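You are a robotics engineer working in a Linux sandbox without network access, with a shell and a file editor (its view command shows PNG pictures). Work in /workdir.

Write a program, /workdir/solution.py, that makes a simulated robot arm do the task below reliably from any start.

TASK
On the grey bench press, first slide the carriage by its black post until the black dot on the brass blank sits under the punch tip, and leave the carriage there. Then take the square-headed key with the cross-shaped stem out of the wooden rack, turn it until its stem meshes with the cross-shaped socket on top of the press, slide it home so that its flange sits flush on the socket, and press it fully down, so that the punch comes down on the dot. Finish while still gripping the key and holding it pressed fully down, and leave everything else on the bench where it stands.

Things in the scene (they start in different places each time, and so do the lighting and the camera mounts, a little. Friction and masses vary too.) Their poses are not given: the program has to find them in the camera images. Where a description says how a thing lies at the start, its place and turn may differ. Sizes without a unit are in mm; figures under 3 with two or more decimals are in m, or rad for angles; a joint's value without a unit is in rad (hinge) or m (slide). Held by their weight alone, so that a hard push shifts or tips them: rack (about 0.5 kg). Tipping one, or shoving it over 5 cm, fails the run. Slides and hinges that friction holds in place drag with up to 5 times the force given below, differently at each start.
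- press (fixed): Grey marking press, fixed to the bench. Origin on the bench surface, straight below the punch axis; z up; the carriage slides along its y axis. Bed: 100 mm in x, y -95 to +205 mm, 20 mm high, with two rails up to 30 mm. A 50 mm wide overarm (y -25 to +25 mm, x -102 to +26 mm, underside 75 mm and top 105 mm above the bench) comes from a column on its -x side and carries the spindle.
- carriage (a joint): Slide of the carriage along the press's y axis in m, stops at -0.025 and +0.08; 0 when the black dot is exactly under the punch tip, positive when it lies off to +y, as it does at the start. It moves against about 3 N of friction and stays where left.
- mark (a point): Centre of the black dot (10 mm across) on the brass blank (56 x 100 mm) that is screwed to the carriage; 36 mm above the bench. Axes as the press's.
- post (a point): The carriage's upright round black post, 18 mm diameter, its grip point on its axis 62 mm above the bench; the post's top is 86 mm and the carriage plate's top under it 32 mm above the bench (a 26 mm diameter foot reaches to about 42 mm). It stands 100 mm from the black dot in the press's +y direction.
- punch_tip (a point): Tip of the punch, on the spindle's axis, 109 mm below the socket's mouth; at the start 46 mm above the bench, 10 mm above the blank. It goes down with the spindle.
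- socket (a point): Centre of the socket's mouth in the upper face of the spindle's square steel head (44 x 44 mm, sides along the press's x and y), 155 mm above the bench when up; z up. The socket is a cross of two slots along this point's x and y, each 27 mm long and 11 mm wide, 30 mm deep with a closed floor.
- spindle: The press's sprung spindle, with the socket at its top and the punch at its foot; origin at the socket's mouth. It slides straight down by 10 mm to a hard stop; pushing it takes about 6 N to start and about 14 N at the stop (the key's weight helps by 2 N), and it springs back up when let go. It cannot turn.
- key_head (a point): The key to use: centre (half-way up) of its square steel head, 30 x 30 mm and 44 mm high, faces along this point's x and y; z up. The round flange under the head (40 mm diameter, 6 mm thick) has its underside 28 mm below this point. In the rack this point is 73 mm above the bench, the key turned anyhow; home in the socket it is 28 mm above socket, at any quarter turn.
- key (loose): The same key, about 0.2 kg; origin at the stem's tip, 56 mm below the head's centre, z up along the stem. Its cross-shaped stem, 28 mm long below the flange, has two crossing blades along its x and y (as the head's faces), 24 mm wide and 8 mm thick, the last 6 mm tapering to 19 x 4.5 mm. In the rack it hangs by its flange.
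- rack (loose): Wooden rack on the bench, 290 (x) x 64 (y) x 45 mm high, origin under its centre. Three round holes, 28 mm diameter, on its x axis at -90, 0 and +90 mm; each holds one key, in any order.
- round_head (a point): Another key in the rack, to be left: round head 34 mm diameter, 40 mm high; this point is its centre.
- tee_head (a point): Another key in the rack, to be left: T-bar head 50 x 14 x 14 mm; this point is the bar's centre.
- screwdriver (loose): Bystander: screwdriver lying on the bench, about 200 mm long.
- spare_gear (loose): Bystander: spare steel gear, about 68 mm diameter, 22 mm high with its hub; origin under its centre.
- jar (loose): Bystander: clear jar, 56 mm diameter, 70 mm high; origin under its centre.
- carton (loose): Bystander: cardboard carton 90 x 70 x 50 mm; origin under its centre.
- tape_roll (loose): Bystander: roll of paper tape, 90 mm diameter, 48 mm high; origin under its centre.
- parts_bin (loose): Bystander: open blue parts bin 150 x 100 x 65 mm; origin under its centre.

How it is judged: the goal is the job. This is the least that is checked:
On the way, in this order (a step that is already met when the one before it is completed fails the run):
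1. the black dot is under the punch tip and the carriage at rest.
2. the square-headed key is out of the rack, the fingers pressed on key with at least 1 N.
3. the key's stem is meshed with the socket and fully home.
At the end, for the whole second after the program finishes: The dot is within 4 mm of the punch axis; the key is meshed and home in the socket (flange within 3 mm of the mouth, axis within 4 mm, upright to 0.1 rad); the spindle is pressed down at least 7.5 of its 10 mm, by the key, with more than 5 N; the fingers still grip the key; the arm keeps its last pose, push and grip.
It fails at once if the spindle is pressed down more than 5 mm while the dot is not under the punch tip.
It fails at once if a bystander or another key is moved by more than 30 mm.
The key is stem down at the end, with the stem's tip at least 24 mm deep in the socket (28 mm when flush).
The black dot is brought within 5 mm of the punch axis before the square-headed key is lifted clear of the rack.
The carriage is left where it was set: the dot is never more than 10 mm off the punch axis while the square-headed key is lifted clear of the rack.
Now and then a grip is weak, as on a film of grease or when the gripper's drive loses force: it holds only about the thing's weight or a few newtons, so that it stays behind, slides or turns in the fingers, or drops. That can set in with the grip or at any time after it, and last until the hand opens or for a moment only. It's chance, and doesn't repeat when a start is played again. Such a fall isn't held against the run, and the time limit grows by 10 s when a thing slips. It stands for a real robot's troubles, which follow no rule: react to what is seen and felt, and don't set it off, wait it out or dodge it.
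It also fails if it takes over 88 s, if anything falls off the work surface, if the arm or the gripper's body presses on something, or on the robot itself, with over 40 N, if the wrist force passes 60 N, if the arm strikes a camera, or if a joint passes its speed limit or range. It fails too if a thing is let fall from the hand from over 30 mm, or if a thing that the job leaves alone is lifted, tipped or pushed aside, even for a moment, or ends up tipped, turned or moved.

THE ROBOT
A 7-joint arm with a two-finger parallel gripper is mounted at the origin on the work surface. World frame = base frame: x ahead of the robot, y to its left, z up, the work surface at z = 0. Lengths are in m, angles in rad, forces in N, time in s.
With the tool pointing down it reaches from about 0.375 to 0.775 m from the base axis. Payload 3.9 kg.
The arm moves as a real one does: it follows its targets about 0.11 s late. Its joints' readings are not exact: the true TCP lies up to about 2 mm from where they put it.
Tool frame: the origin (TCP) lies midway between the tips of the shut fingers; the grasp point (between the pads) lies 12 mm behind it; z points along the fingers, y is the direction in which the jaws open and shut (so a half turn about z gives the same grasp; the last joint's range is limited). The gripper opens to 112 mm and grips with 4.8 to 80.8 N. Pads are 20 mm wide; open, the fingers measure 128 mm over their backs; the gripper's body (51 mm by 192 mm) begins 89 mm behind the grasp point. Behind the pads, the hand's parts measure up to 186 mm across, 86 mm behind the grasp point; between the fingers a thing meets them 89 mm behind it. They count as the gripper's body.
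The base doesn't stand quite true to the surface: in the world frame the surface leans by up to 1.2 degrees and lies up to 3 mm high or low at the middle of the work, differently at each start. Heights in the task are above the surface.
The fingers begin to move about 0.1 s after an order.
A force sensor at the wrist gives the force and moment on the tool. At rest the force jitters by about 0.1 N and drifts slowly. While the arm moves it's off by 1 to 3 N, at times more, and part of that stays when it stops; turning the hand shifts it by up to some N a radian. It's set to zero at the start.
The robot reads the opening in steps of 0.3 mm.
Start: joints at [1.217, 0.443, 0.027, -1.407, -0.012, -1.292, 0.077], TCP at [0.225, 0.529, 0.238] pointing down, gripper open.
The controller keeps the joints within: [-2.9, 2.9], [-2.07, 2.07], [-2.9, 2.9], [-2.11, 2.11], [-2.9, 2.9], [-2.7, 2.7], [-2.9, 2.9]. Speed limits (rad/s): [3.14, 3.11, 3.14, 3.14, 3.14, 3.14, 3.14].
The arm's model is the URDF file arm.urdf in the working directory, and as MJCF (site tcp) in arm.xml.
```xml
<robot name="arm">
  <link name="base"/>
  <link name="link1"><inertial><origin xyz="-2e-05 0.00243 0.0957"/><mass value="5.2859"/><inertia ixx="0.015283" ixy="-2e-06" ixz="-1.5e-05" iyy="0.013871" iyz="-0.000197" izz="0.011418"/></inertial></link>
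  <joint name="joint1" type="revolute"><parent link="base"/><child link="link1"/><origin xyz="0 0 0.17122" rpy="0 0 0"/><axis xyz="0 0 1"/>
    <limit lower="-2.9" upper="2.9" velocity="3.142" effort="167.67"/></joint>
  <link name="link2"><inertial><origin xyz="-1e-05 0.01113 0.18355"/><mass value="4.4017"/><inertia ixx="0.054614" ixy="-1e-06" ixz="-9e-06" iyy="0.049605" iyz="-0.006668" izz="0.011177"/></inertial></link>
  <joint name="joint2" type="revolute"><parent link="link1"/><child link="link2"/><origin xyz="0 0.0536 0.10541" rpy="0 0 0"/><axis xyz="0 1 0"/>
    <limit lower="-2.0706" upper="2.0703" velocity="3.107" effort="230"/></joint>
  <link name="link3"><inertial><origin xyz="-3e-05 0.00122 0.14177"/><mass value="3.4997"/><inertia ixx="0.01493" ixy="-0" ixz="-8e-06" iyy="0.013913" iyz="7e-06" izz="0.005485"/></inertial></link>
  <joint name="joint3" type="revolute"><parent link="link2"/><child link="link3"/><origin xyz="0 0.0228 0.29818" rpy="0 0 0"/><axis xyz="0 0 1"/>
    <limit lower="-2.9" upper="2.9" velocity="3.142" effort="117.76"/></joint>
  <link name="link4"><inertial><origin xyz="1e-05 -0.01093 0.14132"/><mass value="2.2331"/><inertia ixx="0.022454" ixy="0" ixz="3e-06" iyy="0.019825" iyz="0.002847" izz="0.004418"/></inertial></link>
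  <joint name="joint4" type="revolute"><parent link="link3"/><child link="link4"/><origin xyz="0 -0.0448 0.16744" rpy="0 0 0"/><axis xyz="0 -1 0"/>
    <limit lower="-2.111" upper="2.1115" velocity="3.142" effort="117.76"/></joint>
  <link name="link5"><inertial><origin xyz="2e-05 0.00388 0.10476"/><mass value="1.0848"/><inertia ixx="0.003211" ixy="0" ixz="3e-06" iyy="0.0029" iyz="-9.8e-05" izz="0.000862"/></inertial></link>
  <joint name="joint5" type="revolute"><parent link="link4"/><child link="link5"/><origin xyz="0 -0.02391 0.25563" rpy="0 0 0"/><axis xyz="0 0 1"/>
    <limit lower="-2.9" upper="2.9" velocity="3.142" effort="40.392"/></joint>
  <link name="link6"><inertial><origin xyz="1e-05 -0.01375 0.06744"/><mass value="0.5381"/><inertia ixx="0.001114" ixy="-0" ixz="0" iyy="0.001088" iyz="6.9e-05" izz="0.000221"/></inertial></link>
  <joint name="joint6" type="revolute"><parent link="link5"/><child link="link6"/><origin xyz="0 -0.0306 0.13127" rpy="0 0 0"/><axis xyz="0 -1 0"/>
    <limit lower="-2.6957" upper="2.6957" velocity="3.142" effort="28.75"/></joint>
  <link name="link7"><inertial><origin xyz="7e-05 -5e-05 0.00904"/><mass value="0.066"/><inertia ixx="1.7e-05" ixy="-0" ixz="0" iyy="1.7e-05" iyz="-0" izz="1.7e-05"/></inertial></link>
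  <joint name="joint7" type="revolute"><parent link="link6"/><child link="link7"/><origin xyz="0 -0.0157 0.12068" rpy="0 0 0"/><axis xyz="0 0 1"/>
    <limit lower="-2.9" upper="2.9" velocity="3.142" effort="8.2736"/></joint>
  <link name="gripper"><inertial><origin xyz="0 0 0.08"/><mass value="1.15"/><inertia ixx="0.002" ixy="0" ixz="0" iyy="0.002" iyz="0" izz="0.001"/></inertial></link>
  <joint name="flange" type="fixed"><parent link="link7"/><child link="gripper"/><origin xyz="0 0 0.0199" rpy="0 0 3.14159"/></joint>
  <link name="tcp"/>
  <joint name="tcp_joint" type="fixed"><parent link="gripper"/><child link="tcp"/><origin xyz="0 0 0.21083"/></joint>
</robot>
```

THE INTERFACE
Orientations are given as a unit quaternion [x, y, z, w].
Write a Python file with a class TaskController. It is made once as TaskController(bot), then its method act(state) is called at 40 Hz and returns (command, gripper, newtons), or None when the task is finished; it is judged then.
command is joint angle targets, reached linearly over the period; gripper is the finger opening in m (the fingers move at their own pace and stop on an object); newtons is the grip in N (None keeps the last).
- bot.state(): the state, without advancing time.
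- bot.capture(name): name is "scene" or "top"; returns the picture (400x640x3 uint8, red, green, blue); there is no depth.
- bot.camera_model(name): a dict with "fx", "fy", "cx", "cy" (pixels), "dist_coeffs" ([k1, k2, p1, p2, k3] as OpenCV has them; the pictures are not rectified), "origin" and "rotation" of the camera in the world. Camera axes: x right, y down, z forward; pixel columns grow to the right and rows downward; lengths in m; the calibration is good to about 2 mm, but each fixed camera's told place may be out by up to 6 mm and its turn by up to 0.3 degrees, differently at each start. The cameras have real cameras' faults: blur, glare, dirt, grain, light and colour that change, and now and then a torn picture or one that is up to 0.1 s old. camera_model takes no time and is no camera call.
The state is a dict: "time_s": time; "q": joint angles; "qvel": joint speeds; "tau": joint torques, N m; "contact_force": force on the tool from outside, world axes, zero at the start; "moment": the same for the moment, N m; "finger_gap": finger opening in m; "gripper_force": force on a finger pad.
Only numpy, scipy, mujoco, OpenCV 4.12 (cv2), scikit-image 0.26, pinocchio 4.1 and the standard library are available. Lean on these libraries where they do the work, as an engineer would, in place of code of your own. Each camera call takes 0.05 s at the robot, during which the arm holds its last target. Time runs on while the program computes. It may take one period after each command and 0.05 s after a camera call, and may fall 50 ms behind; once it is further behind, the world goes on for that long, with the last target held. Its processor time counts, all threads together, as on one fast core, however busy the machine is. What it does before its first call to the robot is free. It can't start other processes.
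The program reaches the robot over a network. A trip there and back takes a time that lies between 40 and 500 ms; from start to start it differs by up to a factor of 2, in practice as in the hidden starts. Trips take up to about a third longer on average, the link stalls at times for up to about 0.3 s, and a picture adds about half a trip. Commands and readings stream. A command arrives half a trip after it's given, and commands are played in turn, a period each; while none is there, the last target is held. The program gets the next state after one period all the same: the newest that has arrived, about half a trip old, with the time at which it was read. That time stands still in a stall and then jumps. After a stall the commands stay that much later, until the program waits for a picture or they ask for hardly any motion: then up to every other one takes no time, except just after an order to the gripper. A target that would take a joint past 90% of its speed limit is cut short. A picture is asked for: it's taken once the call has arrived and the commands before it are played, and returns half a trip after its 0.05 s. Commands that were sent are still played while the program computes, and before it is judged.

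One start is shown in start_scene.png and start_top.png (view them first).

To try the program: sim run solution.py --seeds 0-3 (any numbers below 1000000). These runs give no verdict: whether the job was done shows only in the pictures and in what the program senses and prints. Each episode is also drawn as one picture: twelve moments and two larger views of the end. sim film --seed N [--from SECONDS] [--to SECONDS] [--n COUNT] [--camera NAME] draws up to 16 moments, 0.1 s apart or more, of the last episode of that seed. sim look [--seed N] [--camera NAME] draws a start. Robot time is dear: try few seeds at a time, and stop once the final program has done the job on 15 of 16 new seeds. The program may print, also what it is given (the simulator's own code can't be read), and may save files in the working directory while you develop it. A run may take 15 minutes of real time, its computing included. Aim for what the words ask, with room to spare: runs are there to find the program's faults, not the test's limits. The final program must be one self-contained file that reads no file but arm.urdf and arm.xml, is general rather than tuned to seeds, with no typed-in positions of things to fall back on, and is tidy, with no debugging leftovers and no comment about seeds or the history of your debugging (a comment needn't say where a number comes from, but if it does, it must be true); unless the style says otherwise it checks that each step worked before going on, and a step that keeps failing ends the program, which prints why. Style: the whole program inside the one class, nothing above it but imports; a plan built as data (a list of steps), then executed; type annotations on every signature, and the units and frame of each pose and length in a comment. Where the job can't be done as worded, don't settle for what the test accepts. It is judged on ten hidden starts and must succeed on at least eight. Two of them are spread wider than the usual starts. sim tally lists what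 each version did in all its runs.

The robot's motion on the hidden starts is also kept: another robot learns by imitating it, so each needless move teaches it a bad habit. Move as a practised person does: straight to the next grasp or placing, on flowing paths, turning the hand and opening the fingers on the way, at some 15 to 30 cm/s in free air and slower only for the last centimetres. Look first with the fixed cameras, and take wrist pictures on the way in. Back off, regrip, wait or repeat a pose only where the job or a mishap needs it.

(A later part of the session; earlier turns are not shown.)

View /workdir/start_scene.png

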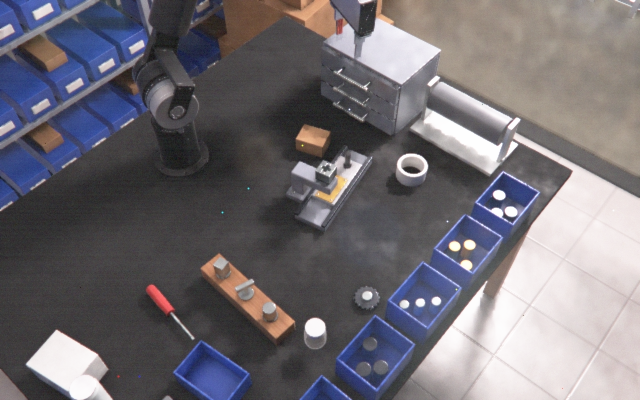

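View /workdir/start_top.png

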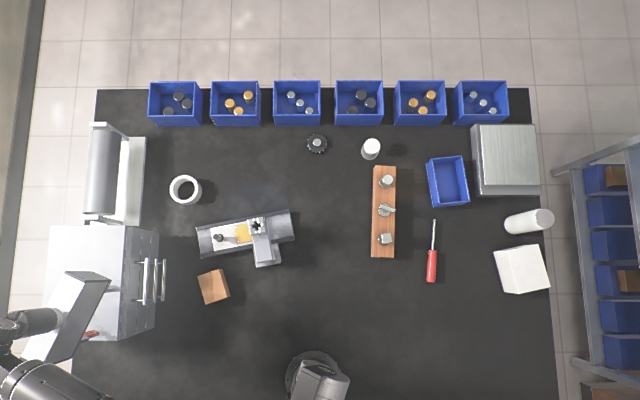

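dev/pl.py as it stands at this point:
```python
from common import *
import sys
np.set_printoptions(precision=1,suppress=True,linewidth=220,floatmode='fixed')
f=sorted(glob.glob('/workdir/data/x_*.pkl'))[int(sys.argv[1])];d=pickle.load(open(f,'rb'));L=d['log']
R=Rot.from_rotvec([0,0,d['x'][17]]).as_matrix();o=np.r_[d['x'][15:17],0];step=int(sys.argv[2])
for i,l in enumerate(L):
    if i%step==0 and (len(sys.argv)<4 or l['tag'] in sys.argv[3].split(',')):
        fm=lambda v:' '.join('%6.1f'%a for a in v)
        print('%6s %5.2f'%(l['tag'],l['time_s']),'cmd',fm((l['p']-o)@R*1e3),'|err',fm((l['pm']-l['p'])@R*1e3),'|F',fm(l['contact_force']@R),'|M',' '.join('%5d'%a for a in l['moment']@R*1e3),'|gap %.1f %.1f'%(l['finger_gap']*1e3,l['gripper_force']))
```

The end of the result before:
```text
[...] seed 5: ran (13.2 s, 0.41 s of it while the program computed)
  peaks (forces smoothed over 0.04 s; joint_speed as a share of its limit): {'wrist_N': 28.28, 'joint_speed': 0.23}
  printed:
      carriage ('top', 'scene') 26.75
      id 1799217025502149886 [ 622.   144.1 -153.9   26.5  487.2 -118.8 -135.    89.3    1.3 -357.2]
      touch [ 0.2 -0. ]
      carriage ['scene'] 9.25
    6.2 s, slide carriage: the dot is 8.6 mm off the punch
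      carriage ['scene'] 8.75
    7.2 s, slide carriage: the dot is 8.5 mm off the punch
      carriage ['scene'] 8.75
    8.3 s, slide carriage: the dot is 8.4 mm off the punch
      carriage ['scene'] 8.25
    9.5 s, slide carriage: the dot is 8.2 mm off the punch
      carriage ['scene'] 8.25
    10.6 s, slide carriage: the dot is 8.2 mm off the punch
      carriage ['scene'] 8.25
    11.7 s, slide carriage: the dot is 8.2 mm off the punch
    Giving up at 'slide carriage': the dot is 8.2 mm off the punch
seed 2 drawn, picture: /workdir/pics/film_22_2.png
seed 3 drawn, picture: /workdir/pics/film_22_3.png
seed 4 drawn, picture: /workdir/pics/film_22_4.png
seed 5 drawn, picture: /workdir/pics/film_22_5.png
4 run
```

```bash
cd /workdir/dev; ls ../data | grep x_; for i in 2 5; do python pl.py $i 4 grip_post,slide_carriage | head -42; echo; done
```

```text
x_1799216559282961471.pkl
x_1799216565167472285.pkl
x_1799217025058129416.pkl
x_1799217025188503181.pkl
x_1799217025280797802.pkl
x_1799217025502149886.pkl
grip_post  3.97 cmd   -3.1  152.5   54.7 |err    0.9    0.7   13.3 |F    0.4   -0.7   -0.6 |M    -2   -23     2 |gap 46.1 0.0
grip_post  3.97 cmd   -3.1  152.5   54.7 |err    0.9    0.7   13.3 |F    0.4   -0.7   -0.6 |M    -2   -23     2 |gap 46.1 0.0
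grip_post  4.18 cmd   -3.1  152.5   54.7 |err    0.6   -0.8    1.1 |F    0.3   -0.8   -0.2 |M    -4   -23    -1 |gap 46.1 0.0
grip_post  4.28 cmd   -3.1  152.5   54.7 |err    0.7   -0.8    0.1 |F    0.6   -0.2   -0.3 |M     6   -29     2 |gap 46.1 0.0
grip_post  4.38 cmd   -3.1  152.5   54.7 |err    0.8   -0.8    0.2 |F    0.2   -0.1   -0.1 |M     0   -27     6 |gap 45.6 0.0
grip_post  4.47 cmd   -3.1  152.5   54.7 |err    0.8   -0.8    0.2 |F    0.3   -0.1    0.2 |M    -2   -30     4 |gap 37.4 0.0
grip_post  4.55 cmd   -3.1  152.5   54.7 |err    0.8   -0.8    0.2 |F    0.4   -0.0    0.2 |M    11   -27     5 |gap 28.3 0.0
grip_post  4.68 cmd   -3.1  152.5   54.7 |err    4.1   -0.8    0.1 |F    9.3    1.2   -4.7 |M   227 -1897     4 |gap 17.3 6.0
grip_post  4.78 cmd    1.0  152.5   54.6 |err   -0.0   -0.8    0.2 |F    8.2    2.3   -4.0 |M   527 -1731    10 |gap 17.3 6.0
slide_carriage  4.88 cmd    1.0  150.3   54.6 |err   -0.0    1.3    0.1 |F    8.2    2.0   -4.2 |M   510 -1757     5 |gap 17.3 6.0
slide_carriage  4.98 cmd    1.0  146.7   54.7 |err    0.0    5.0    0.1 |F    9.5    2.7   -4.6 |M   607 -1948    11 |gap 16.4 60.0
slide_carriage  5.09 cmd    1.0  141.3   54.7 |err    0.1   10.4   -0.1 |F    1.4   -1.6    9.5 |M  -373  -259    -6 |gap 16.4 60.0
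slide_carriage  5.17 cmd    1.0  134.6   54.8 |err    0.1   17.0   -0.1 |F    1.4   -1.6   10.9 |M  -353  -236   -55 |gap 16.4 60.0
slide_carriage  5.28 cmd    1.1  127.3   54.9 |err    0.1   24.3   -0.2 |F   -2.4    2.4   12.4 |M   546   566  -116 |gap 16.4 60.0
slide_carriage  5.38 cmd    1.1  119.4   54.9 |err    0.1   31.6   -0.4 |F   -5.7   11.0   27.6 |M  2311  1253  -213 |gap 16.4 60.0
slide_carriage  5.48 cmd    1.1  112.0   55.0 |err    0.2   34.5   -0.4 |F   -3.6   10.4   26.4 |M  2302  1031  -240 |gap 16.4 60.0
slide_carriage  5.58 cmd    1.1  105.6   55.1 |err    0.2   34.3   -0.5 |F   -3.5   11.4   27.0 |M  2300   972  -244 |gap 16.4 60.0
slide_carriage  5.67 cmd    1.1  100.9   55.1 |err    0.2   32.3   -0.5 |F   -3.2   10.3   26.9 |M  2309   938  -246 |gap 16.4 60.0
slide_carriage  5.78 cmd    1.1   98.2   55.1 |err    0.3   26.6   -0.4 |F   -3.4   10.1   26.6 |M  2280   891  -239 |gap 16.4 60.0
slide_carriage  5.88 cmd    1.1   97.9   55.2 |err    0.3   20.2   -0.4 |F   -3.5    9.6   25.4 |M  2241   859  -238 |gap 16.4 60.0
slide_carriage  5.97 cmd    1.1   97.9   55.2 |err    0.3   14.4   -0.4 |F   -2.8    9.7   24.9 |M  2226   821  -238 |gap 16.4 60.0
slide_carriage  6.39 cmd    1.1  104.1   55.1 |err    0.3    0.0   -0.3 |F   -3.2    9.8   26.4 |M  2126   807  -238 |gap 16.4 60.0
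slide_carriage  6.52 cmd    1.1  103.4   55.1 |err    0.3    0.8   -0.3 |F   -3.2    9.8   26.4 |M  2131   809  -235 |gap 16.4 60.0
slide_carriage  6.62 cmd    1.1  102.0   55.1 |err    0.3    2.2   -0.3 |F   -3.2    9.8   26.5 |M  2134   810  -253 |gap 16.4 60.0
slide_carriage  6.72 cmd    1.1  100.4   55.1 |err    0.4    3.8   -0.2 |F   -6.5    6.5   18.9 |M  1469  1473  -190 |gap 16.4 60.0
slide_carriage  6.82 cmd    1.1   99.1   55.1 |err    0.4    5.0   -0.2 |F   -5.1    7.0   15.3 |M  1559  1183  -143 |gap 16.4 60.0
slide_carriage  6.92 cmd    1.1   98.6   55.1 |err    0.4    5.6   -0.2 |F   -5.0    7.0   15.5 |M  1559  1183  -139 |gap 16.4 60.0
slide_carriage  7.03 cmd    1.1   98.6   55.1 |err    0.4    5.6   -0.2 |F   -5.2    6.9   15.6 |M  1568  1191  -140 |gap 16.4 60.0
slide_carriage  7.12 cmd    1.1   98.6   55.1 |err    0.3    5.6   -0.2 |F   -3.5    8.4   18.0 |M  1881   828  -187 |gap 16.4 60.0
slide_carriage  7.54 cmd    1.1  103.9   55.1 |err    0.3    0.3   -0.2 |F   -2.1    9.5   20.0 |M  2098   593  -224 |gap 16.4 60.0
slide_carriage  7.62 cmd    1.1  102.8   55.1 |err    0.3    1.3   -0.2 |F   -2.1    9.6   19.9 |M  2105   601  -226 |gap 16.4 60.0
slide_carriage  7.74 cmd    1.1  101.3   55.1 |err    0.3    2.8   -0.2 |F   -2.2    9.4   19.5 |M  2092   600  -211 |gap 16.4 60.0
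slide_carriage  7.84 cmd    1.1   99.9   55.1 |err    0.4    4.2   -0.2 |F   -5.2    6.9   15.1 |M  1519  1241  -143 |gap 16.4 60.0
slide_carriage  7.93 cmd    1.1   99.0   55.1 |err    0.4    5.2   -0.2 |F   -5.4    6.9   15.1 |M  1509  1247  -140 |gap 16.4 60.0
slide_carriage  8.04 cmd    1.1   98.9   55.1 |err    0.4    5.3   -0.2 |F   -5.3    6.8   14.9 |M  1510  1255  -134 |gap 16.4 60.0
slide_carriage  8.14 cmd    1.1   98.9   55.1 |err    0.4    5.3   -0.2 |F   -4.9    7.1   15.9 |M  1568  1210  -172 |gap 16.4 60.0
slide_carriage  8.57 cmd    1.1  104.1   55.1 |err    0.3    0.0   -0.2 |F   -2.9    9.2   18.9 |M  1995   730  -212 |gap 16.4 60.0
slide_carriage  8.67 cmd    1.1  103.5   55.1 |err    0.3    0.7   -0.2 |F   -2.9    9.2   19.1 |M  1986   717  -213 |gap 16.4 60.0
slide_carriage  8.78 cmd    1.1  102.2   55.1 |err    0.3    2.0   -0.2 |F   -2.8    9.3   19.1 |M  2002   726  -211 |gap 16.4 60.0
slide_carriage  8.88 cmd    1.1  100.7   55.1 |err    0.4    3.5   -0.2 |F   -5.6    6.8   14.9 |M  1474  1297  -154 |gap 16.4 60.0
slide_carriage  8.98 cmd    1.1   99.5   55.1 |err    0.4    4.6   -0.2 |F   -5.7    6.5   14.6 |M  1464  1300  -129 |gap 16.4 60.0
slide_carriage  9.08 cmd    1.1   99.0   55.1 |err    0.4    5.1   -0.2 |F   -5.5    6.9   14.9 |M  1473  1285  -139 |gap 16.4 60.0

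grip_post  4.11 cmd    0.2  125.7   58.9 |err    1.3   -0.8   13.1 |F   -0.8   -0.2    0.3 |M   -59    17    23 |gap 46.1 0.0
grip_post  4.21 cmd    0.2  125.7   58.9 |err    1.0   -0.8    6.1 |F    0.2   -0.5    0.2 |M   -53    11     6 |gap 46.1 0.0
grip_post  4.31 cmd    0.2  125.7   58.9 |err    0.5   -0.9    1.4 |F   -0.8   -0.6    0.0 |M   -50    15     8 |gap 46.1 0.0
grip_post  4.39 cmd    0.2  125.7   58.9 |err    0.5   -0.9    0.1 |F   -0.3   -0.3    0.1 |M   -52    11    10 |gap 45.6 0.0
grip_post  4.48 cmd    0.2  125.7   58.9 |err    0.6   -0.8    0.0 |F   -0.3   -0.4    0.0 |M   -42    18    10 |gap 37.4 0.0
grip_post  4.61 cmd    0.2  125.7   58.9 |err    0.6   -0.8    0.0 |F   -0.3   -0.4    0.1 |M   -54    15    19 |gap 22.4 0.0
grip_post  4.71 cmd    0.5  125.7   58.9 |err   -0.0   -0.8   -0.1 |F   -4.2   -2.7    7.1 |M  -610   835    44 |gap 17.3 6.0
slide_carriage  4.80 cmd    0.5  124.8   58.8 |err   -0.0    0.1   -0.1 |F   -4.7   -2.1    6.7 |M  -405   941    35 |gap 17.3 6.0
slide_carriage  4.91 cmd    0.5  123.0   58.8 |err    0.0    1.8   -0.0 |F   -5.3   -2.2    7.9 |M  -404   922    22 |gap 16.4 60.0
slide_carriage  5.01 cmd    0.5  119.5   58.8 |err    0.0    5.4    0.0 |F   -5.2   -2.4    8.2 |M  -398   911    25 |gap 16.4 60.0
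slide_carriage  5.10 cmd    0.5  114.8   58.7 |err    0.0   10.0    0.1 |F   -4.9   -1.7    8.5 |M  -338   866    19 |gap 16.4 60.0
slide_carriage  5.20 cmd    0.5  109.7   58.6 |err   -0.0   15.2    0.0 |F   -3.5    0.5   23.2 |M   289   564   -73 |gap 16.4 60.0
slide_carriage  5.30 cmd    0.5  104.7   58.6 |err    0.0   20.2    0.1 |F   -2.6    4.6   27.8 |M  1194   605  -157 |gap 16.4 60.0
slide_carriage  5.39 cmd    0.5   99.8   58.5 |err    0.1   25.0    0.1 |F   -0.9   11.6   24.8 |M  2557   298  -246 |gap 16.4 60.0
slide_carriage  5.51 cmd    0.5   96.9   58.5 |err    0.1   23.9    0.1 |F   -0.3   11.0   24.7 |M  2539   118  -290 |gap 16.4 60.0
slide_carriage  5.61 cmd    0.5   96.5   58.4 |err    0.1   19.1    0.0 |F   -0.1   11.0   23.9 |M  2535   149  -288 |gap 16.4 60.0
slide_carriage  5.69 cmd    0.5   96.5   58.4 |err    0.1   15.0   -0.0 |F   -0.4   10.4   24.2 |M  2508   151  -286 |gap 16.4 60.0
slide_carriage  6.15 cmd    0.5  106.2   58.6 |err    0.2    0.1   -0.3 |F   -0.5   10.3   24.9 |M  2442   193  -295 |gap 16.4 60.0
slide_carriage  6.24 cmd    0.5  105.1   58.6 |err    0.2    1.2   -0.3 |F   -0.6   10.3   24.8 |M  2437   196  -299 |gap 16.4 60.0
slide_carriage  6.35 cmd    0.5  102.8   58.5 |err    0.2    3.5   -0.2 |F   -0.3   10.3   24.8 |M  2424   195  -297 |gap 16.4 60.0
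slide_carriage  6.45 cmd    0.5  100.1   58.5 |err    0.1    6.2   -0.1 |F    3.0   -5.0   11.4 |M -1002  -670  -184 |gap 16.4 60.0
slide_carriage  6.53 cmd    0.5   97.7   58.5 |err    0.1    8.6   -0.0 |F    2.7   -4.5   10.4 |M  -932  -657  -127 |gap 16.4 60.0
slide_carriage  6.64 cmd    0.5   96.2   58.4 |err    0.1   10.2   -0.0 |F    2.6   -4.5   10.6 |M  -916  -645  -126 |gap 16.4 60.0
slide_carriage  6.74 cmd    0.5   96.0   58.4 |err    0.1   10.3   -0.1 |F    0.6    3.4   21.8 |M   922  -182  -201 |gap 16.4 60.0
slide_carriage  6.85 cmd    0.5   96.0   58.4 |err    0.1   10.3   -0.1 |F   -1.1   10.1   25.2 |M  2326   350  -256 |gap 16.4 60.0
slide_carriage  7.24 cmd    0.5  105.9   58.6 |err    0.2    0.1   -0.3 |F   -0.3   10.7   24.5 |M  2445   129  -290 |gap 16.4 60.0
slide_carriage  7.34 cmd    0.5  104.7   58.6 |err    0.2    1.2   -0.3 |F   -0.3   10.6   24.5 |M  2437   124  -299 |gap 16.4 60.0
slide_carriage  7.42 cmd    0.5  102.5   58.5 |err    0.2    3.5   -0.2 |F   -0.3   10.5   24.6 |M  2439   123  -290 |gap 16.4 60.0
slide_carriage  7.54 cmd    0.5   99.8   58.5 |err    0.1    6.2   -0.1 |F    2.3   -4.6   12.2 |M  -928  -573  -151 |gap 16.4 60.0
slide_carriage  7.63 cmd    0.5   97.4   58.5 |err    0.1    8.6   -0.0 |F    2.3   -4.1   10.9 |M  -808  -568  -115 |gap 16.4 60.0
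slide_carriage  7.73 cmd    0.5   95.9   58.4 |err    0.1   10.1   -0.0 |F    2.3   -3.9   10.6 |M  -818  -572  -121 |gap 16.4 60.0
slide_carriage  7.84 cmd    0.5   95.7   58.4 |err    0.1   10.3   -0.1 |F    0.8    3.1   22.6 |M   876  -226  -206 |gap 16.4 60.0
slide_carriage  7.93 cmd    0.5   95.7   58.4 |err    0.1   10.3   -0.1 |F   -1.0    8.6   25.3 |M  2046   268  -243 |gap 16.4 60.0
slide_carriage  8.34 cmd    0.5  105.5   58.6 |err    0.2    0.1   -0.3 |F   -0.4   10.5   24.6 |M  2445   174  -287 |gap 16.4 60.0
slide_carriage  8.43 cmd    0.5  104.4   58.6 |err    0.2    1.2   -0.3 |F   -0.3   10.5   24.3 |M  2444   170  -301 |gap 16.4 60.0
slide_carriage  8.54 cmd    0.5  102.1   58.5 |err    0.2    3.5   -0.2 |F   -0.5   10.8   24.7 |M  2440   175  -287 |gap 16.4 60.0
slide_carriage  8.63 cmd    0.5   99.5   58.5 |err    0.1    6.2   -0.1 |F    3.2   -2.9    8.0 |M  -673  -691  -205 |gap 16.4 60.0
slide_carriage  8.72 cmd    0.5   97.1   58.5 |err    0.1    8.6   -0.0 |F    2.9   -4.7   11.1 |M  -932  -650  -123 |gap 16.4 60.0
slide_carriage  8.84 cmd    0.5   95.5   58.4 |err    0.1   10.1   -0.0 |F    2.9   -4.8   10.5 |M  -955  -692  -129 |gap 16.4 60.0
slide_carriage  8.93 cmd    0.5   95.3   58.4 |err    0.1   10.3   -0.1 |F    2.1    2.4   19.2 |M   674  -521  -187 |gap 16.4 60.0
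slide_carriage  9.03 cmd    0.5   95.3   58.4 |err    0.1   10.2   -0.1 |F   -1.1    8.3   25.2 |M  2019   266  -246 |gap 16.4 60.0
slide_carriage  9.53 cmd    0.5  105.2   58.6 |err    0.2    0.1   -0.3 |F   -0.5   10.5   25.0 |M  2436   169  -297 |gap 16.4 60.0
```

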